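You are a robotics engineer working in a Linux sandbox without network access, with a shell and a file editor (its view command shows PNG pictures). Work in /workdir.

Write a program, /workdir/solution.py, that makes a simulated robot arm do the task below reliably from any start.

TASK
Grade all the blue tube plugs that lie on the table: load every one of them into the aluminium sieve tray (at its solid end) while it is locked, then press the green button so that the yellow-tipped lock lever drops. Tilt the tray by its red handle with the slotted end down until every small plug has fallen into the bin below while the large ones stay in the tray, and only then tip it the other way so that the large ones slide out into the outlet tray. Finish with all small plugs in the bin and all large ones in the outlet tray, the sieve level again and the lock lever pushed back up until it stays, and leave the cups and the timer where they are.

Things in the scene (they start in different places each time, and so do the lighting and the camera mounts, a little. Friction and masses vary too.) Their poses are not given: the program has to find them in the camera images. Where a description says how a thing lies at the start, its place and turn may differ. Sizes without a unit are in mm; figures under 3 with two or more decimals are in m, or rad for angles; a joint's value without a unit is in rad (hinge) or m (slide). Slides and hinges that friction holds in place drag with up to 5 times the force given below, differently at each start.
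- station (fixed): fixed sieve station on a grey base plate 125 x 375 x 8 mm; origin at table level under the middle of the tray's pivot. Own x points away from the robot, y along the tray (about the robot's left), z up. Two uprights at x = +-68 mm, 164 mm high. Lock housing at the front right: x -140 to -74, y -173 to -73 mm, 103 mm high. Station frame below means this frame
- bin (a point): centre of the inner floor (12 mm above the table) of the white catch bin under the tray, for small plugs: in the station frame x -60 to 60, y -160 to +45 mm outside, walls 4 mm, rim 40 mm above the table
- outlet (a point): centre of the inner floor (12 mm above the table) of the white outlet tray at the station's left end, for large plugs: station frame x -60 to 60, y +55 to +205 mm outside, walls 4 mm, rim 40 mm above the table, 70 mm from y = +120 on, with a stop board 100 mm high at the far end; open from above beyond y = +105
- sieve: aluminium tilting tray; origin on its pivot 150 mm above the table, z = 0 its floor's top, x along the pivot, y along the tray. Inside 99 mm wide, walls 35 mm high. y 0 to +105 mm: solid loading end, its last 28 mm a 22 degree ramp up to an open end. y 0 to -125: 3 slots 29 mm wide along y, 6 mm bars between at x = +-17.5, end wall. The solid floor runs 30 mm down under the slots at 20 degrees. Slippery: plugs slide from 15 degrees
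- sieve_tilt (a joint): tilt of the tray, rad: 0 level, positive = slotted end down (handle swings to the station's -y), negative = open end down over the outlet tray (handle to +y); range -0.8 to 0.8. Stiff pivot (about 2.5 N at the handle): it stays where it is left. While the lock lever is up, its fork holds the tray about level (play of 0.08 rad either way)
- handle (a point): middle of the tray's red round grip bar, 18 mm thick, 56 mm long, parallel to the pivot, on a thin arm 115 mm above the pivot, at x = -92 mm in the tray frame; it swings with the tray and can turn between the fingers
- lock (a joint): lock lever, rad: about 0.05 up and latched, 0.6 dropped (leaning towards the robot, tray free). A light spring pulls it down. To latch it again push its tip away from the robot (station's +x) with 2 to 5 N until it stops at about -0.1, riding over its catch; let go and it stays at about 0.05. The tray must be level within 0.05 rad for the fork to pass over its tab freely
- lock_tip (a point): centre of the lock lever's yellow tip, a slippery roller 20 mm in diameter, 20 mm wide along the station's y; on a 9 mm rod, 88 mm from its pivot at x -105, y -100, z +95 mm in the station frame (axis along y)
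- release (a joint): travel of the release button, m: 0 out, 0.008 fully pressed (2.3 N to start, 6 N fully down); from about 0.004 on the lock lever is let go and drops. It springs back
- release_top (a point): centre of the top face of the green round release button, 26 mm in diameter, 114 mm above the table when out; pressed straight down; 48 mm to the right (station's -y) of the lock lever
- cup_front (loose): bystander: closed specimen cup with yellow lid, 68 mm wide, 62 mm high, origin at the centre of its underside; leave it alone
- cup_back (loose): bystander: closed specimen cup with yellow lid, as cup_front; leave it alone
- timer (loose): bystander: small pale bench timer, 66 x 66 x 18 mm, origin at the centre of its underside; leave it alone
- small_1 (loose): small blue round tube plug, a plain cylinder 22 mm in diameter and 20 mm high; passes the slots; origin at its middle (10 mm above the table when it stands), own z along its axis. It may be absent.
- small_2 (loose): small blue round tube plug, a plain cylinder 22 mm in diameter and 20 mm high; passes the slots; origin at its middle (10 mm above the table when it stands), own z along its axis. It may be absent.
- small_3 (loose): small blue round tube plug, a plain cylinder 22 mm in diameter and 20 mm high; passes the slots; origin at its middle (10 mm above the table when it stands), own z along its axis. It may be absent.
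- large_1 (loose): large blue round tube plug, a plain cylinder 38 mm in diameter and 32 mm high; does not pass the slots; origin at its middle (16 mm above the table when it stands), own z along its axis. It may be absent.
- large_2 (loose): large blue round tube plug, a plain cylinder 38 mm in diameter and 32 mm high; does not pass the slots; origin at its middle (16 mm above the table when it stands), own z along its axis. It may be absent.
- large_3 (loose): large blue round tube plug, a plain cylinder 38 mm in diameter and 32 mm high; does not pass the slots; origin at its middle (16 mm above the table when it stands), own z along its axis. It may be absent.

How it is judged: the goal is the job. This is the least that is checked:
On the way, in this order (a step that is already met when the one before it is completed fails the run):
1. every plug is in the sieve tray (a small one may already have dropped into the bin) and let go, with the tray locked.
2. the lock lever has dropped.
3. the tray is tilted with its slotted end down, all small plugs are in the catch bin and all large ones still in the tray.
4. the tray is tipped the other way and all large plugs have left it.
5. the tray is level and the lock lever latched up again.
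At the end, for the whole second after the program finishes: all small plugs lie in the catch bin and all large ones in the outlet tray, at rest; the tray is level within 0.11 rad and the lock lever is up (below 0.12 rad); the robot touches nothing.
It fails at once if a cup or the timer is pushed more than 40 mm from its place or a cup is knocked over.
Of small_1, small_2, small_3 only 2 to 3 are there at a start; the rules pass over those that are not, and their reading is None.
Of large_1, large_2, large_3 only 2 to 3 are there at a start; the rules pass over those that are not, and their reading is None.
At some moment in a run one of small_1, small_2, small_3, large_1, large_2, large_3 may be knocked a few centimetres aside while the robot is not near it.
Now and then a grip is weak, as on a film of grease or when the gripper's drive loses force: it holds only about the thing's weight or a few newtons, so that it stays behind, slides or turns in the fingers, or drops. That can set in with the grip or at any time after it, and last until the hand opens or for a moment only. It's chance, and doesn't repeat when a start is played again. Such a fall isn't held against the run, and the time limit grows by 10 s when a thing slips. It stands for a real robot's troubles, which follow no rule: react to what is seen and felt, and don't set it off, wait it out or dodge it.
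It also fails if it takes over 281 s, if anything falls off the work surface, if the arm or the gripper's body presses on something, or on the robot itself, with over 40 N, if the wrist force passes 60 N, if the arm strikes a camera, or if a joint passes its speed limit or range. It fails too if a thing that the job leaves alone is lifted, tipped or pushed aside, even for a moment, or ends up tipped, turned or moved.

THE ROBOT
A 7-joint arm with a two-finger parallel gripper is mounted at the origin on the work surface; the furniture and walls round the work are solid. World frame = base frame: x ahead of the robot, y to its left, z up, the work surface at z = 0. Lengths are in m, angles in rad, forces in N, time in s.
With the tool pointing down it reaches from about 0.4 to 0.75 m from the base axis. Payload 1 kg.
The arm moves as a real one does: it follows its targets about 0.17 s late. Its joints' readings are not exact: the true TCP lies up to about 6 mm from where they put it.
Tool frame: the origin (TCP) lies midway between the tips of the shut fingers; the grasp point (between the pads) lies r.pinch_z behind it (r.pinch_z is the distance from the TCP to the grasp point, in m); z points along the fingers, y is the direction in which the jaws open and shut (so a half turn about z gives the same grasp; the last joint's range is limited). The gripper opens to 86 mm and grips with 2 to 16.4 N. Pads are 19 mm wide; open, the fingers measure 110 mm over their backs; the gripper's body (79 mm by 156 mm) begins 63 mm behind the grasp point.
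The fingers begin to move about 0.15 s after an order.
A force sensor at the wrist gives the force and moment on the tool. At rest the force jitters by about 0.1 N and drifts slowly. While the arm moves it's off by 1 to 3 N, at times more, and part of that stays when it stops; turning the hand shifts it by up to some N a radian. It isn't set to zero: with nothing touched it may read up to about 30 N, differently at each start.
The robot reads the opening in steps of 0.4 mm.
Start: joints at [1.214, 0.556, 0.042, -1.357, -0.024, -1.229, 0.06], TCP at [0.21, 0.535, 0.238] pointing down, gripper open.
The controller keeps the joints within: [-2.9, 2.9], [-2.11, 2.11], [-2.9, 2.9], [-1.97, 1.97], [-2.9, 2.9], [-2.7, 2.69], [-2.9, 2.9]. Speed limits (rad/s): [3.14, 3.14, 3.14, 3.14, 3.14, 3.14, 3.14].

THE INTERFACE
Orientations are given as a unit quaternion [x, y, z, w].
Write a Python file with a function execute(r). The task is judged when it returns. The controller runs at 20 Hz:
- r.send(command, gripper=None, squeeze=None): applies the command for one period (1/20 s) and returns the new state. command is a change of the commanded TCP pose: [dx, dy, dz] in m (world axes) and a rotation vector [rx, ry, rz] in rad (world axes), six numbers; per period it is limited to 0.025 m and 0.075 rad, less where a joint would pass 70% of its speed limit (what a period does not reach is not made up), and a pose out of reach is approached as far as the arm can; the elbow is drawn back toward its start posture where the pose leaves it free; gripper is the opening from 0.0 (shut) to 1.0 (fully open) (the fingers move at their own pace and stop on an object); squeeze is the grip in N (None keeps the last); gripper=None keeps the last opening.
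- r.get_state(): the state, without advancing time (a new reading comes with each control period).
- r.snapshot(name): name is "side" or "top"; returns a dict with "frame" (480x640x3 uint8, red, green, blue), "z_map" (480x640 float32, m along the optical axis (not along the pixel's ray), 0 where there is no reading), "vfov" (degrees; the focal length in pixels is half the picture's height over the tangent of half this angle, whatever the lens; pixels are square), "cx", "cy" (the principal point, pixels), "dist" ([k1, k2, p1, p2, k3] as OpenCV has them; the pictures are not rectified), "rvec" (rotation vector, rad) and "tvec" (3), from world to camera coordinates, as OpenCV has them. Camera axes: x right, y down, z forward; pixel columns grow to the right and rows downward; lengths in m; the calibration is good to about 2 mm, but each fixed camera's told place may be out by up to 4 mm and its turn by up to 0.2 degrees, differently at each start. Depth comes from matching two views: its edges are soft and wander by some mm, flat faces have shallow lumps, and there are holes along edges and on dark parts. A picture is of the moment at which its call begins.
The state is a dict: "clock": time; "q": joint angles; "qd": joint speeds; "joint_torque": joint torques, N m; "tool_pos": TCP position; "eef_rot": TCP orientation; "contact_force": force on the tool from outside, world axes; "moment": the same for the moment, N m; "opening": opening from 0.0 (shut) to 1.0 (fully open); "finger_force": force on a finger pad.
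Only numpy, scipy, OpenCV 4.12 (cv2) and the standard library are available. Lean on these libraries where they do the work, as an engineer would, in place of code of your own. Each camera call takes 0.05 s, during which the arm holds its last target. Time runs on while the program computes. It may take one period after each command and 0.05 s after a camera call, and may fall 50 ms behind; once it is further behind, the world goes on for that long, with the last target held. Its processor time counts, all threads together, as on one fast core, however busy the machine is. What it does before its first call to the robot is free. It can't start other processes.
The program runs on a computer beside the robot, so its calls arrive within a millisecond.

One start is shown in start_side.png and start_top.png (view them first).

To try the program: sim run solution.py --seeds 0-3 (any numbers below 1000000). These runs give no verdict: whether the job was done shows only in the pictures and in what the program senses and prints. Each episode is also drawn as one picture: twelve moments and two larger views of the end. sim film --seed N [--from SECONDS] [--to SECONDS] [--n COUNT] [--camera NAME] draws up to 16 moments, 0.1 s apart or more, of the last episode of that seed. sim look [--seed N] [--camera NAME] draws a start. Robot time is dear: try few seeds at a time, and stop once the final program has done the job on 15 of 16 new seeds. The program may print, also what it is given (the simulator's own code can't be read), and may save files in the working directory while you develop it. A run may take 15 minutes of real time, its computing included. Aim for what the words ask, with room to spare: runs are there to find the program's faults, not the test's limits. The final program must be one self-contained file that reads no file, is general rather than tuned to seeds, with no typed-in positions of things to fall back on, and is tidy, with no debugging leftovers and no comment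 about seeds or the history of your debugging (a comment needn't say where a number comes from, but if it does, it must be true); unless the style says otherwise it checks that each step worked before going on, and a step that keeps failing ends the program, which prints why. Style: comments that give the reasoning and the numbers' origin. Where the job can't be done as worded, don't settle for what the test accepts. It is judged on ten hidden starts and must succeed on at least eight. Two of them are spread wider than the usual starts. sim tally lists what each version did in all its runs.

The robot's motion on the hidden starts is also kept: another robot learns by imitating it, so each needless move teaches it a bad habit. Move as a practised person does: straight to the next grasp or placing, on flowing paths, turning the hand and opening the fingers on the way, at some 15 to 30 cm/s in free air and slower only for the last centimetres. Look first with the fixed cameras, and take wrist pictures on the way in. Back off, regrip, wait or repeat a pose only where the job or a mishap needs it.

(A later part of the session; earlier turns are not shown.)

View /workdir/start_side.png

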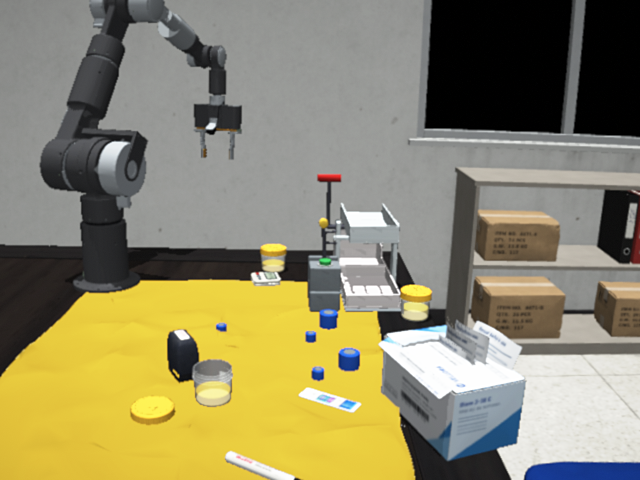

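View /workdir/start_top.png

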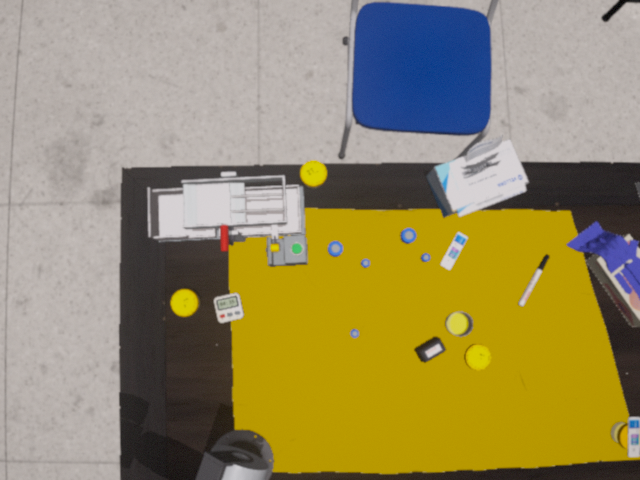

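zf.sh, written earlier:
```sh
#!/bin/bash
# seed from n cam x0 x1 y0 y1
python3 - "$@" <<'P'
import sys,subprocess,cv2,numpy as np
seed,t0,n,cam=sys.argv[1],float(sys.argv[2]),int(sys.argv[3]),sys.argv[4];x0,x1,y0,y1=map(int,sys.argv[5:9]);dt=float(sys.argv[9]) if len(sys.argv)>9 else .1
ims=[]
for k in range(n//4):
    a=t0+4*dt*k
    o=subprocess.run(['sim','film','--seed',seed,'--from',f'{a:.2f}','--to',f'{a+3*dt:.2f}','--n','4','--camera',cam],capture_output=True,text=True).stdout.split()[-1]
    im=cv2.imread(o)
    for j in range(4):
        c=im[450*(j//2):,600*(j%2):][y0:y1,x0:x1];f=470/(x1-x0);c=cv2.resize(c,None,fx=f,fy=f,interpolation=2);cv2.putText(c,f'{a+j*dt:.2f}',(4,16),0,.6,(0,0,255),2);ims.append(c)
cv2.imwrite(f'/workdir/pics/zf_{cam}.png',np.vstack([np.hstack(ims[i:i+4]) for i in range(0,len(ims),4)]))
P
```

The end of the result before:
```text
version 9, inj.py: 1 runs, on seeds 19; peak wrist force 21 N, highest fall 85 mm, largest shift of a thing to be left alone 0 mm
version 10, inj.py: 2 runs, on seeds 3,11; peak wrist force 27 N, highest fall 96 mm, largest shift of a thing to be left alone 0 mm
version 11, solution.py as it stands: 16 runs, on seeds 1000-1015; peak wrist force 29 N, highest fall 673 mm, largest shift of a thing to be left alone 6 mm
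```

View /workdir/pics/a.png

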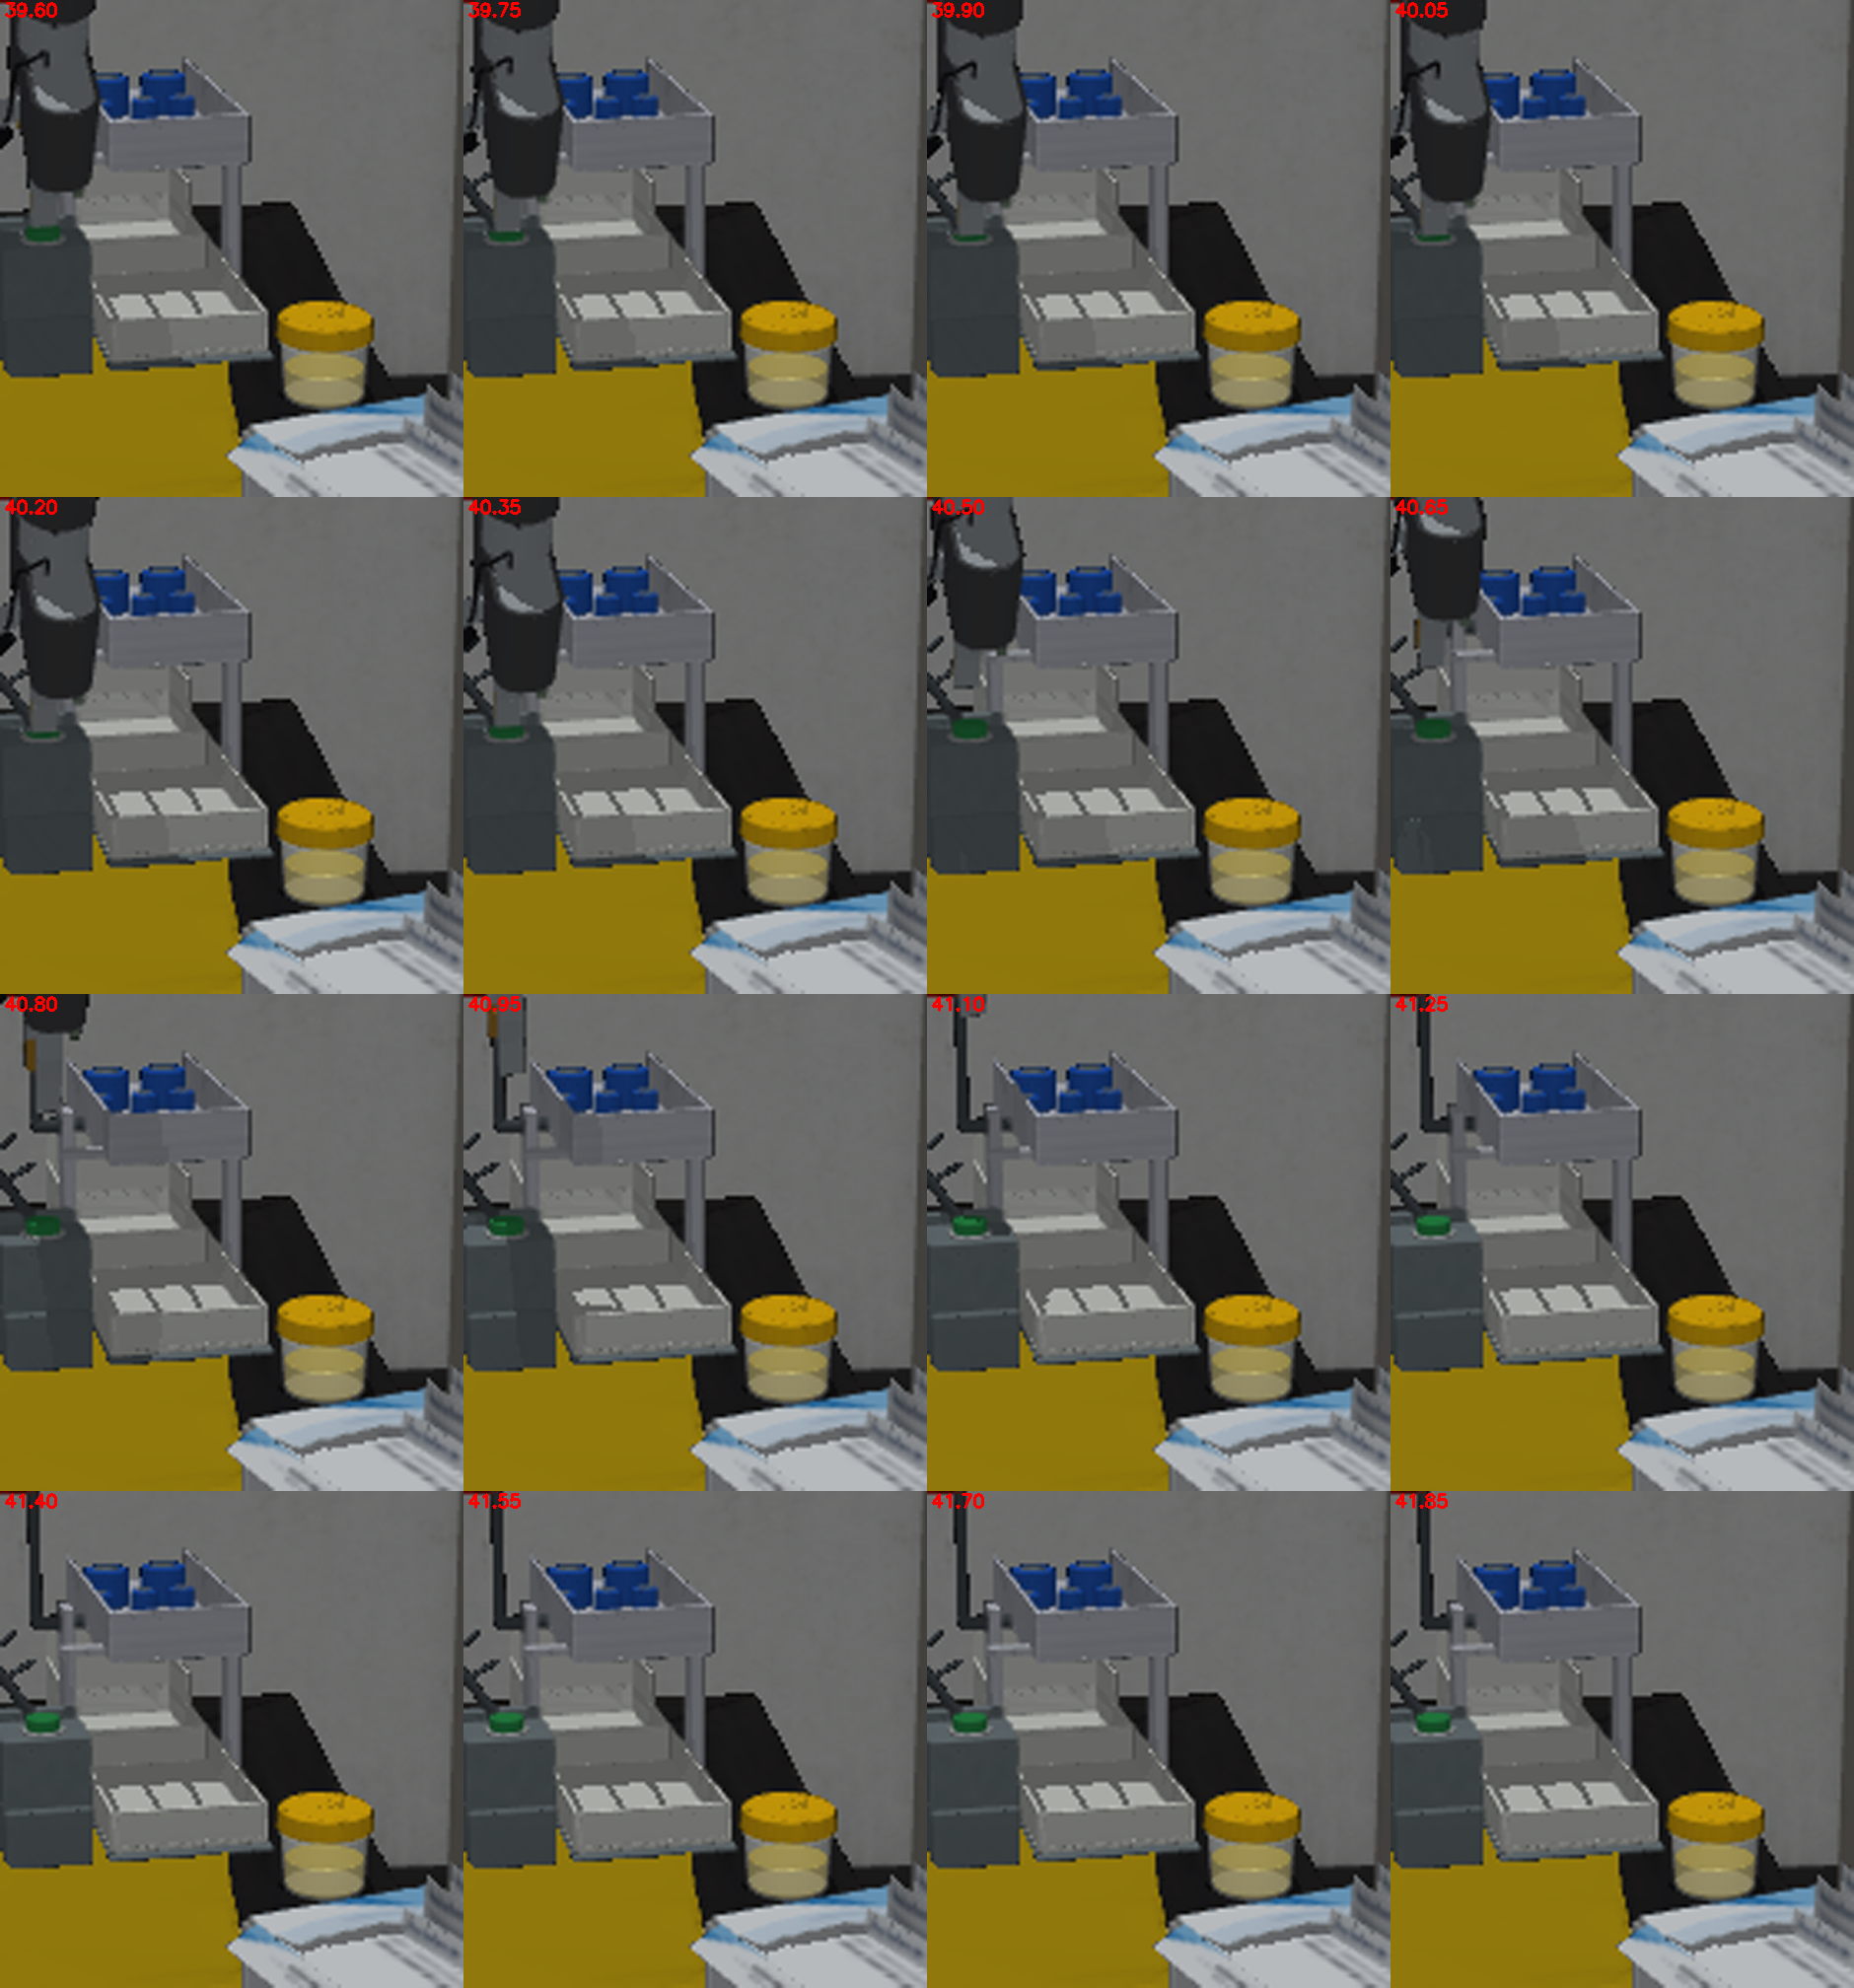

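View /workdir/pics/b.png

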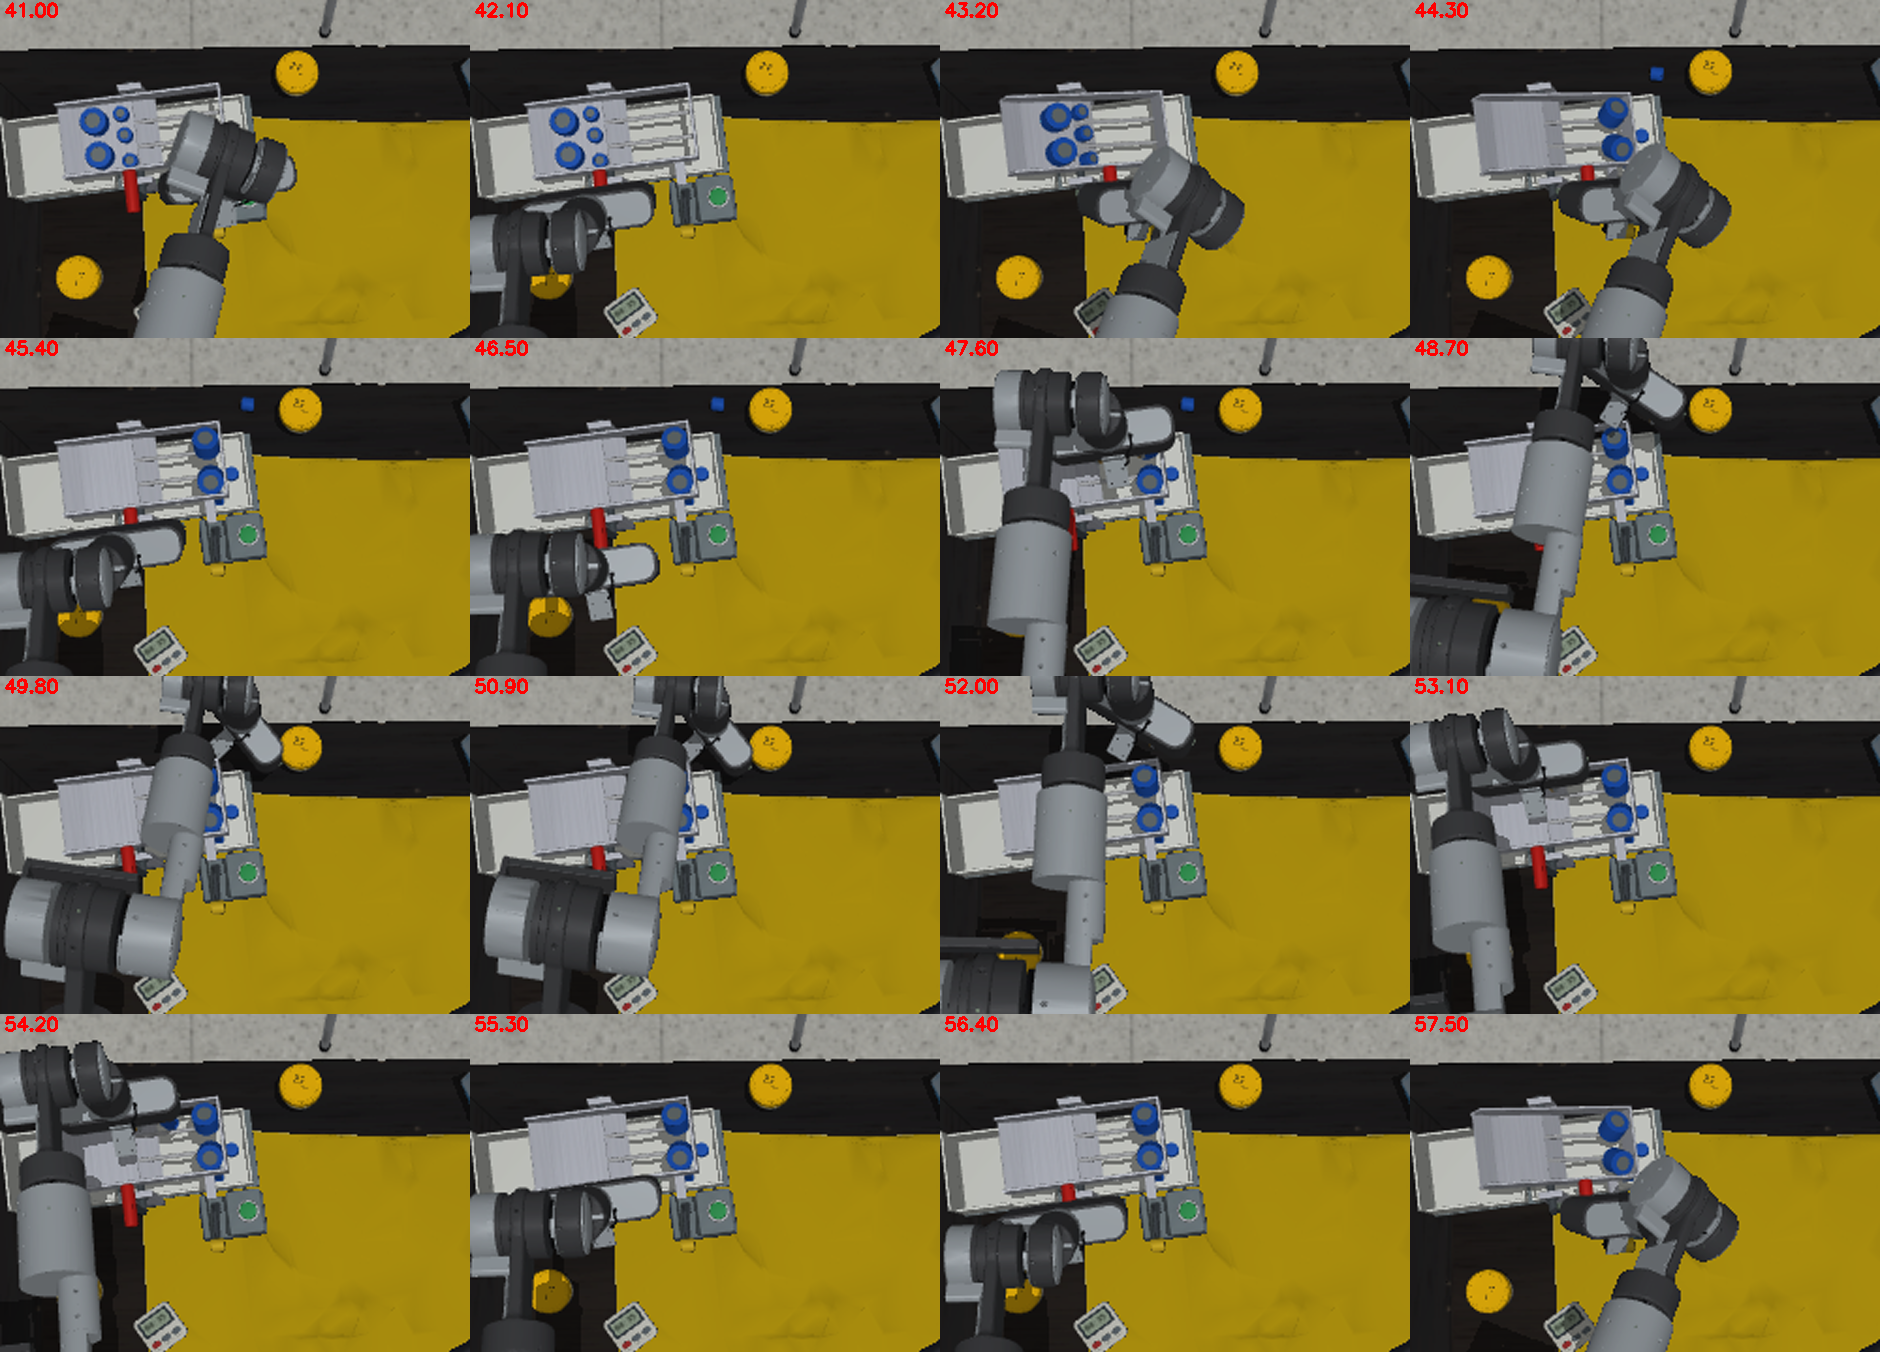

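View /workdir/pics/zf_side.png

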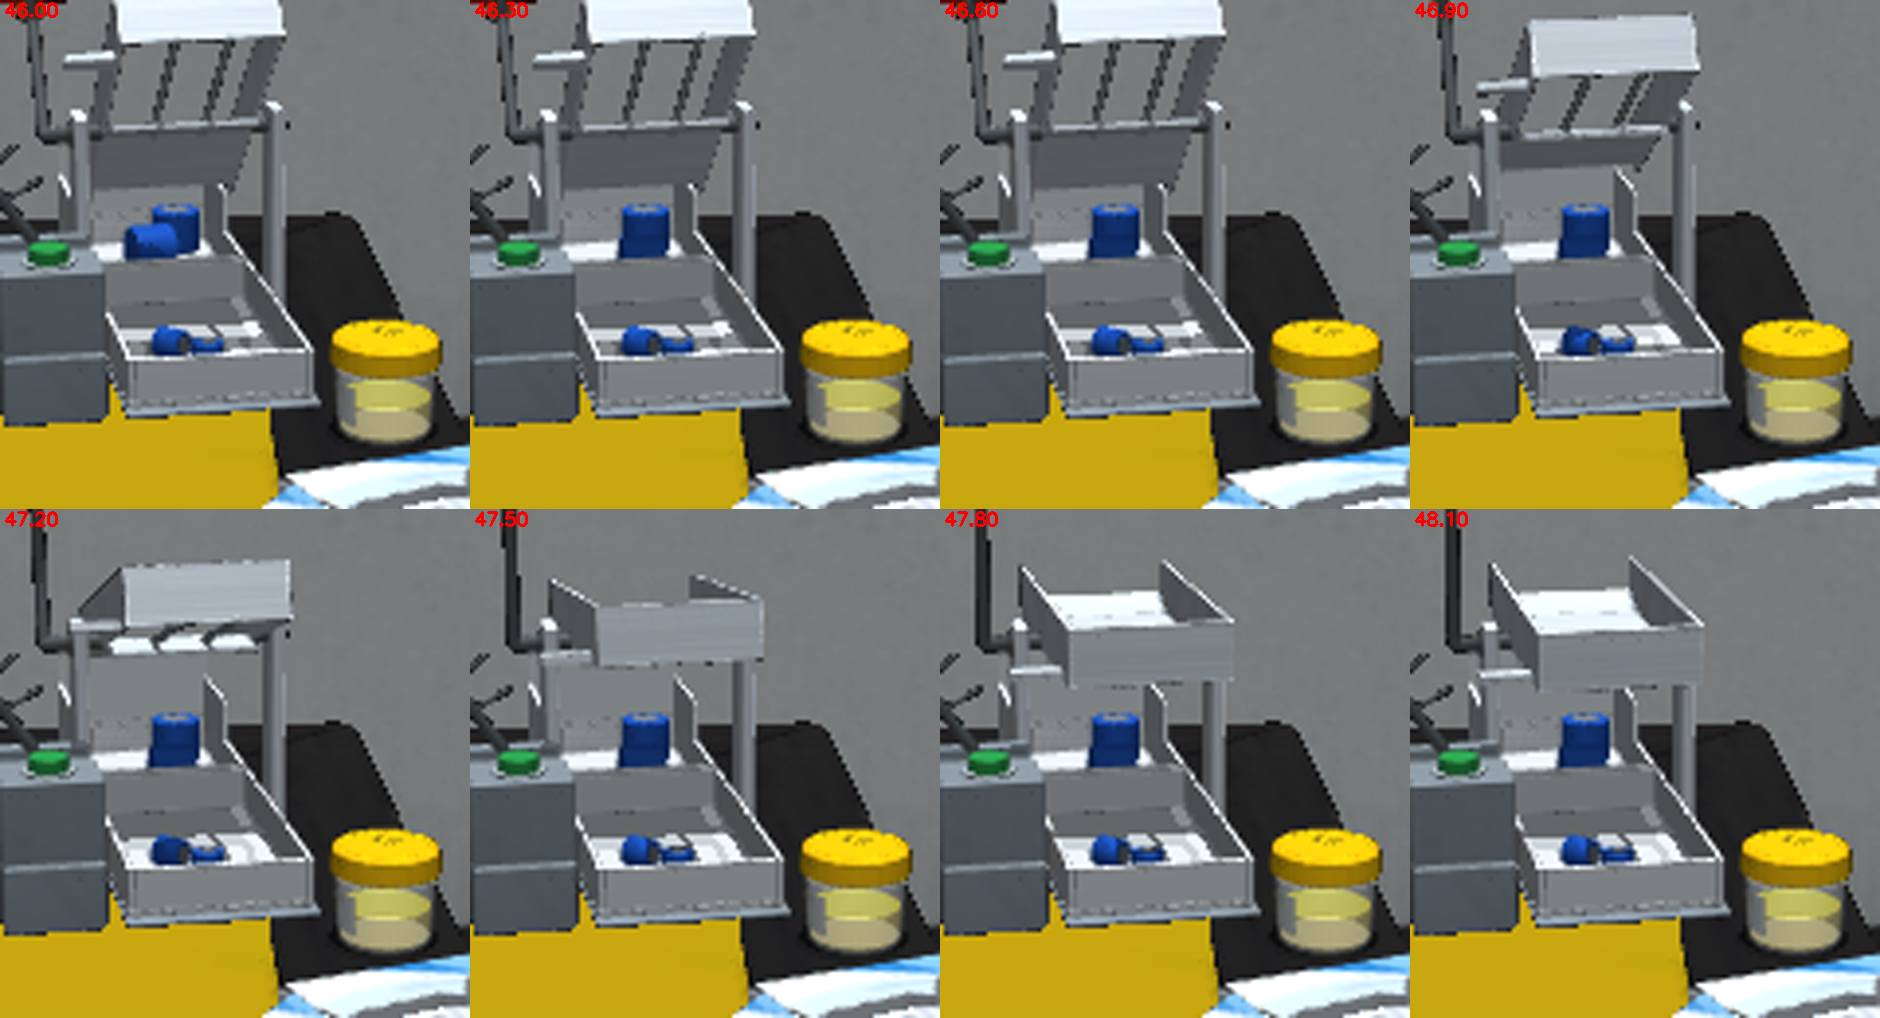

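```bash
cd /workdir && ./zf.sh 1008 43.2 8 side 290 420 190 310; cp pics/zf_side.png pics/a1.png; ./zf.sh 1008 54.0 8 side 290 420 190 310; cp pics/zf_side.png pics/a2.png; ./zf.sh 1005 42.2 16 top 150 400 120 280 0.2; cp pics/zf_top.png pics/b1.png; ./zf.sh 1012 51.4 16 top 150 400 120 280 0.2; cp pics/zf_top.png pics/b2.png; python3 -c "
import cv2,numpy as np
r=lambda n:cv2.imread(f'pics/{n}.png')
cv2.imwrite('pics/a.png',np.vstack([r('a1'),r('a2')]))"
```

View /workdir/pics/a.png

View /workdir/pics/b1.png

View /workdir/pics/b2.png

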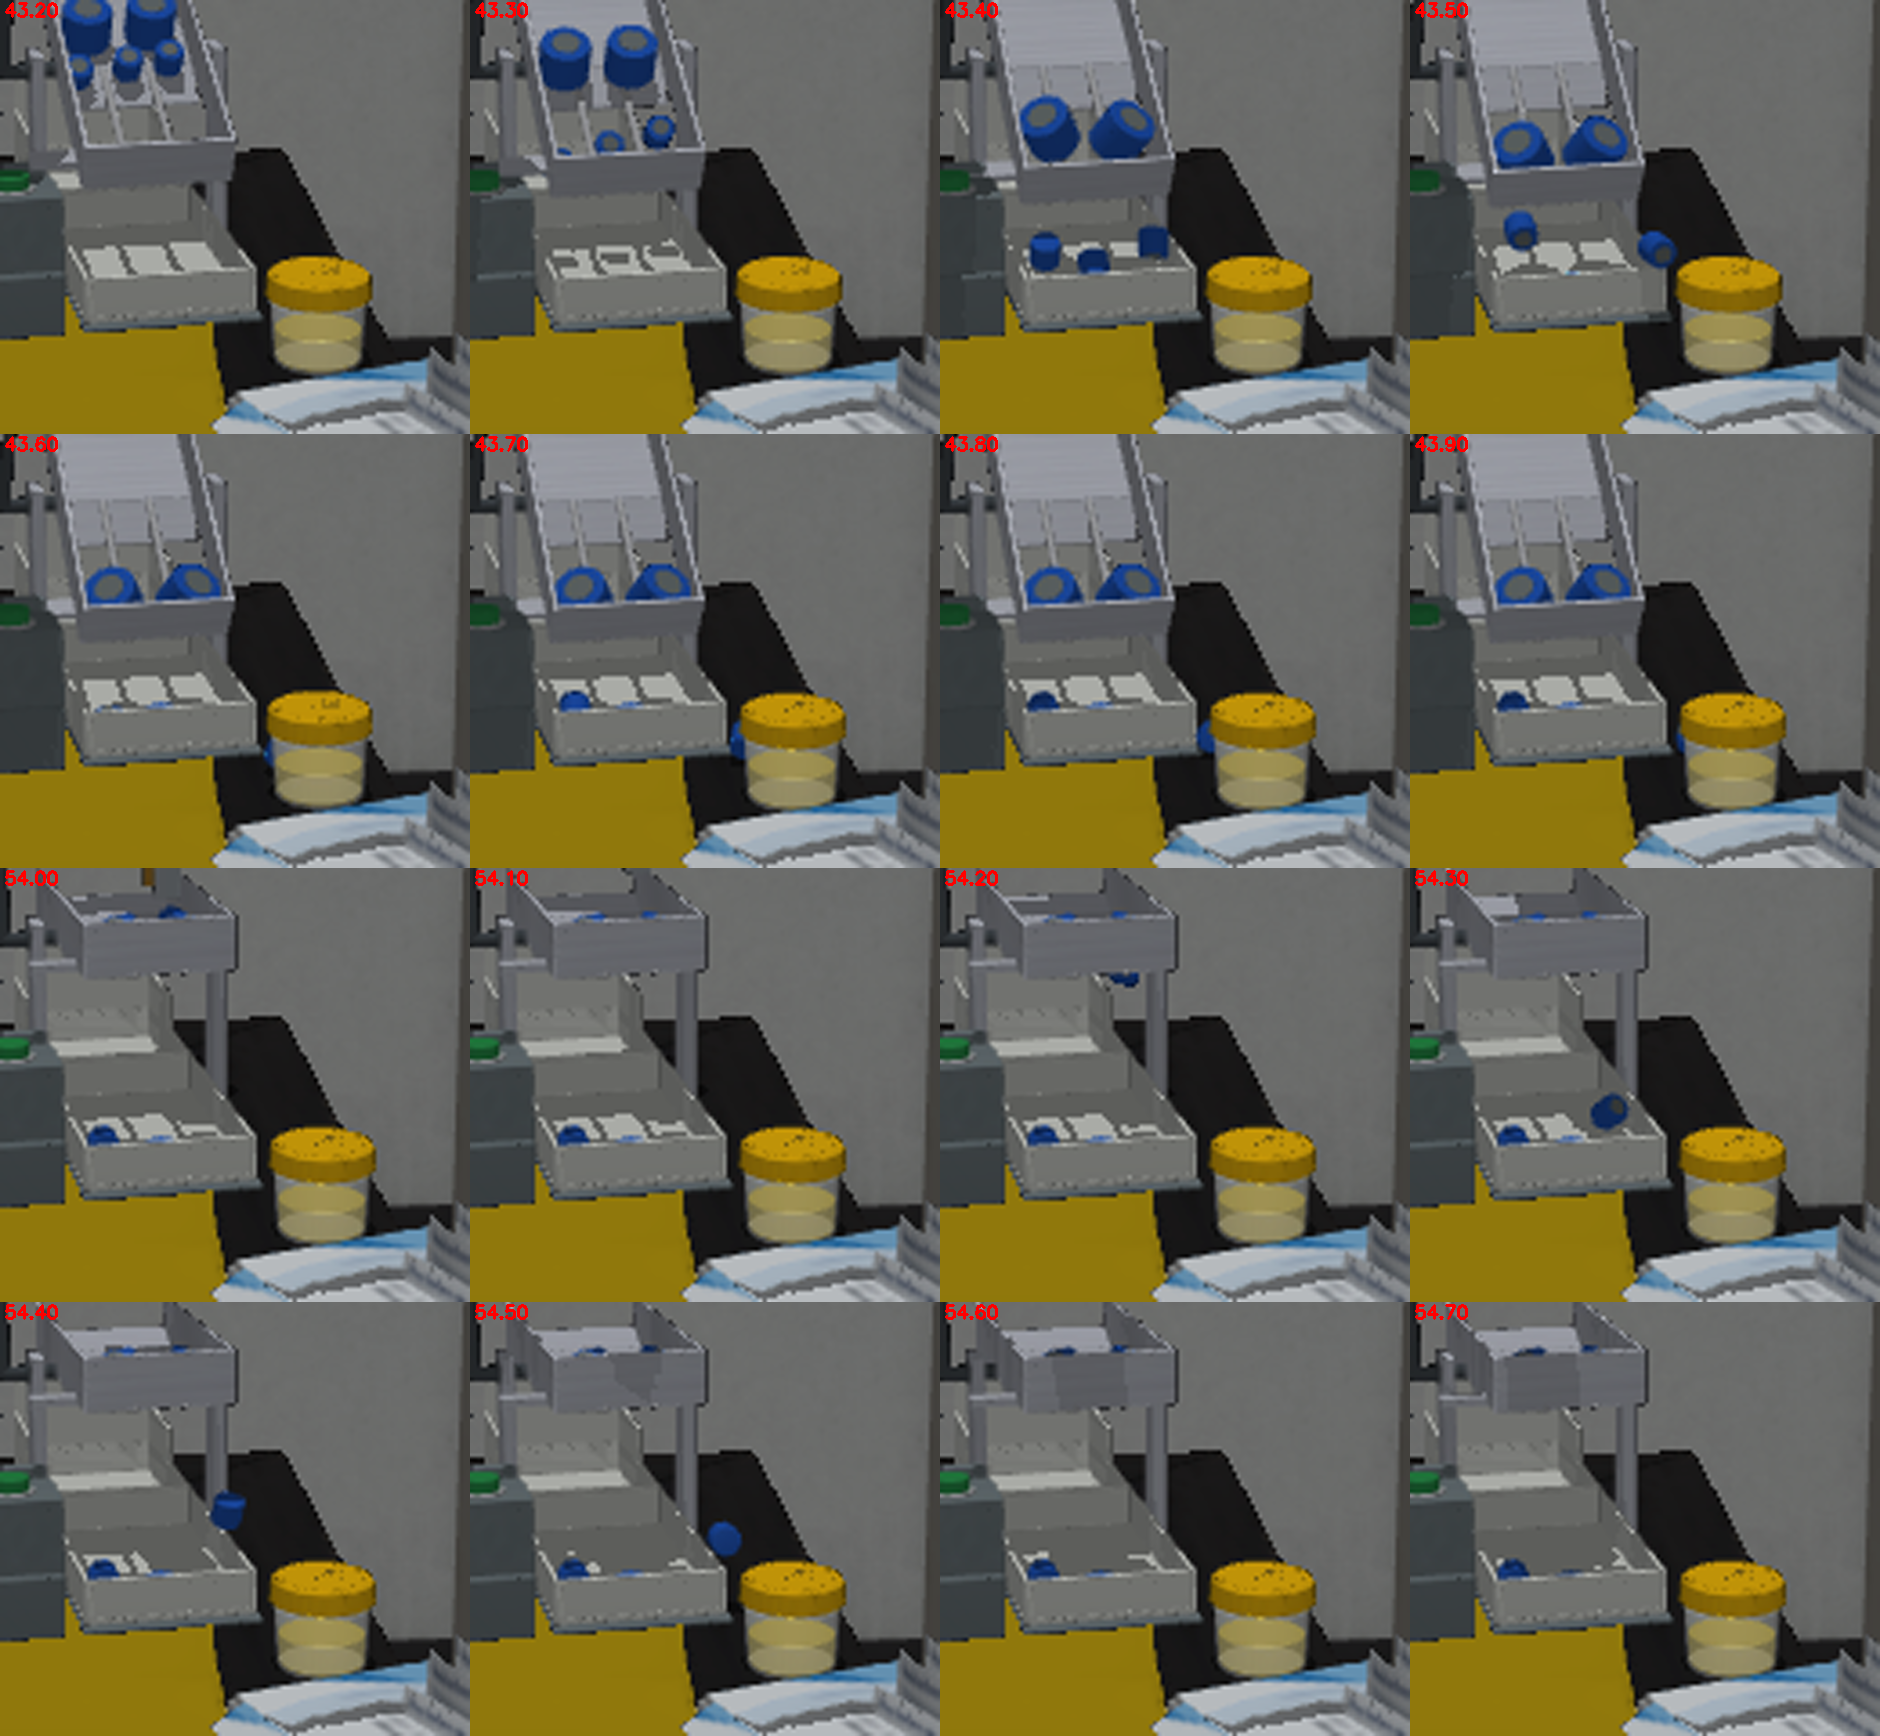

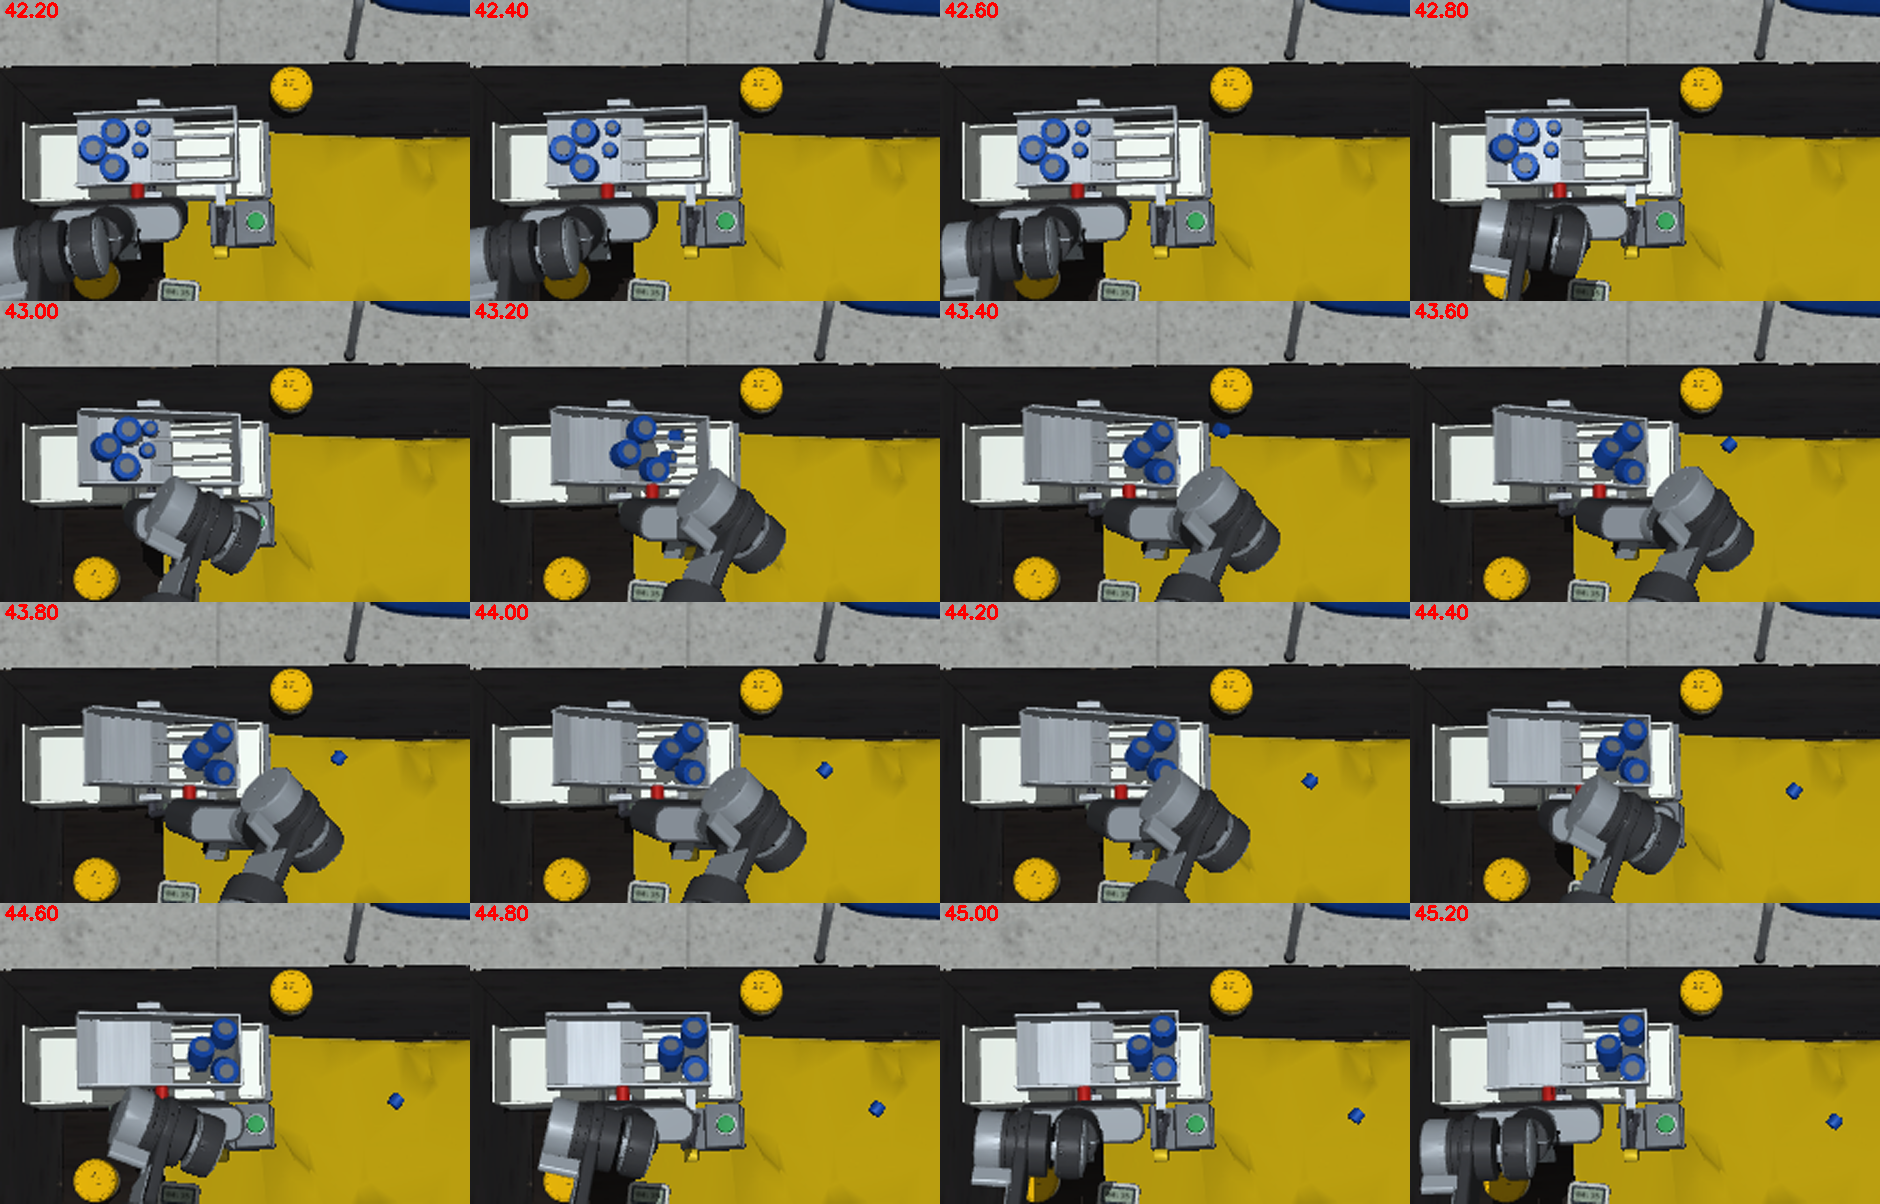

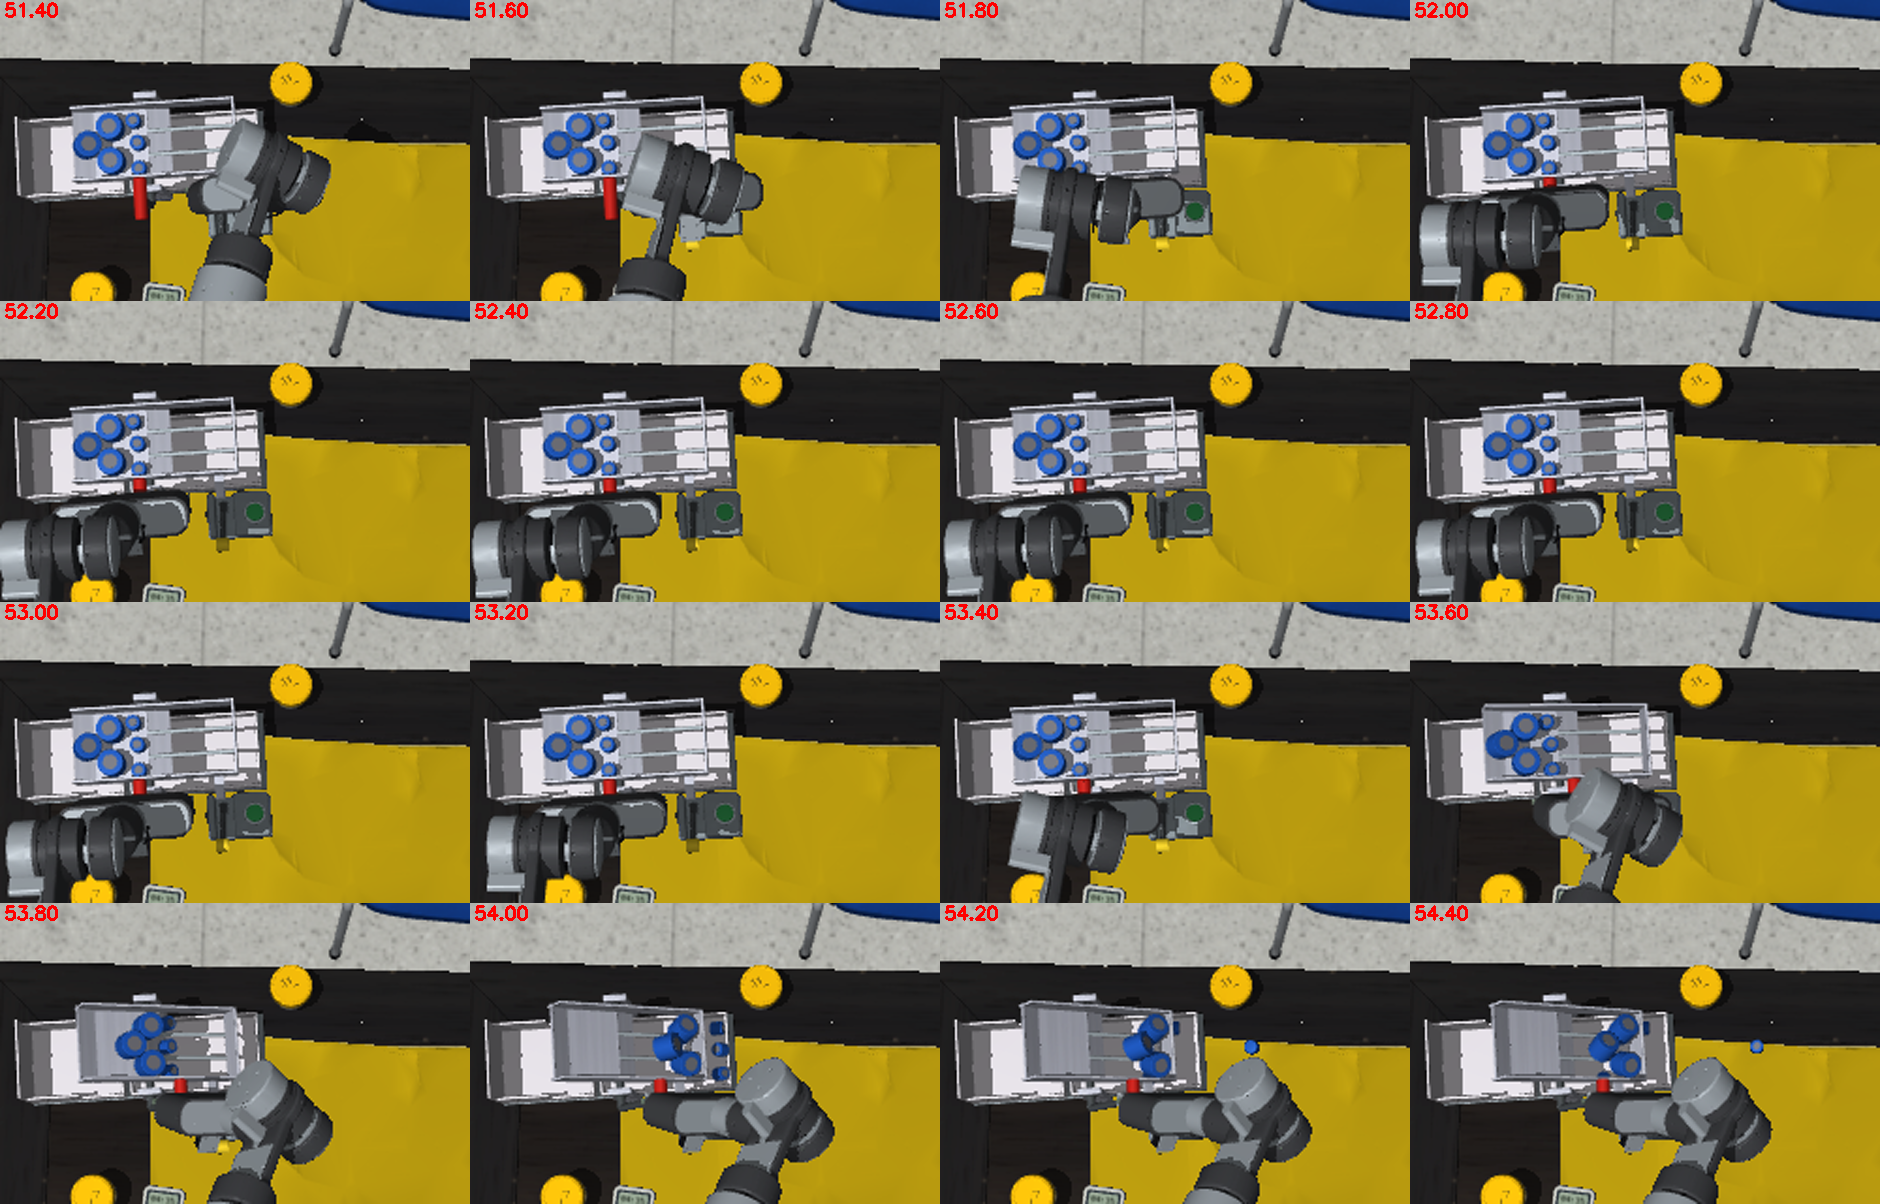

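```bash
cd /workdir && md5sum solution.py; grep -niE "dbg|seed|open\(|pickle|todo" solution.py; sim tally
```

```text
86c33180c15c2e9e5a6fd1764156b59a  solution.py
version 1, grab.py: 8 runs, on seeds 0-7; peak wrist force 2 N, highest fall 0 mm, largest shift of a thing to be left alone 0 mm
version 2, probe.py: 1 runs, on seeds 0; peak wrist force 2 N, highest fall 0 mm, largest shift of a thing to be left alone 0 mm
version 3, dev.py: 3 runs, on seeds 0-1; peak wrist force 62 N, highest fall 80 mm, largest shift of a thing to be left alone 2 mm
version 4, dev.py: 25 runs, on seeds 0-17,20,220,301; peak wrist force 27 N, highest fall 100 mm, largest shift of a thing to be left alone 2 mm
version 5, solution.py: 3 runs, on seeds 14,18-19; peak wrist force 25 N, highest fall 90 mm, largest shift of a thing to be left alone 0 mm
version 6, inj.py: 2 runs, on seeds 20-21; peak wrist force 51 N, highest fall 91 mm, largest shift of a thing to be left alone 3 mm
version 7, inj.py: 1 runs, on seeds 21; peak wrist force 22 N, highest fall 674 mm, largest shift of a thing to be left alone 0 mm
version 8, inj.py: 2 runs, on seeds 18-19; peak wrist force 24 N, highest fall 88 mm, largest shift of a thing to be left alone 0 mm
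version 9, inj.py: 1 runs, on seeds 19; peak wrist force 21 N, highest fall 85 mm, largest shift of a thing to be left alone 0 mm
version 10, inj.py: 2 runs, on seeds 3,11; peak wrist force 27 N, highest fall 96 mm, largest shift of a thing to be left alone 0 mm
version 11, solution.py as it stands: 16 runs, on seeds 1000-1015; peak wrist force 29 N, highest fall 673 mm, largest shift of a thing to be left alone 6 mm
```

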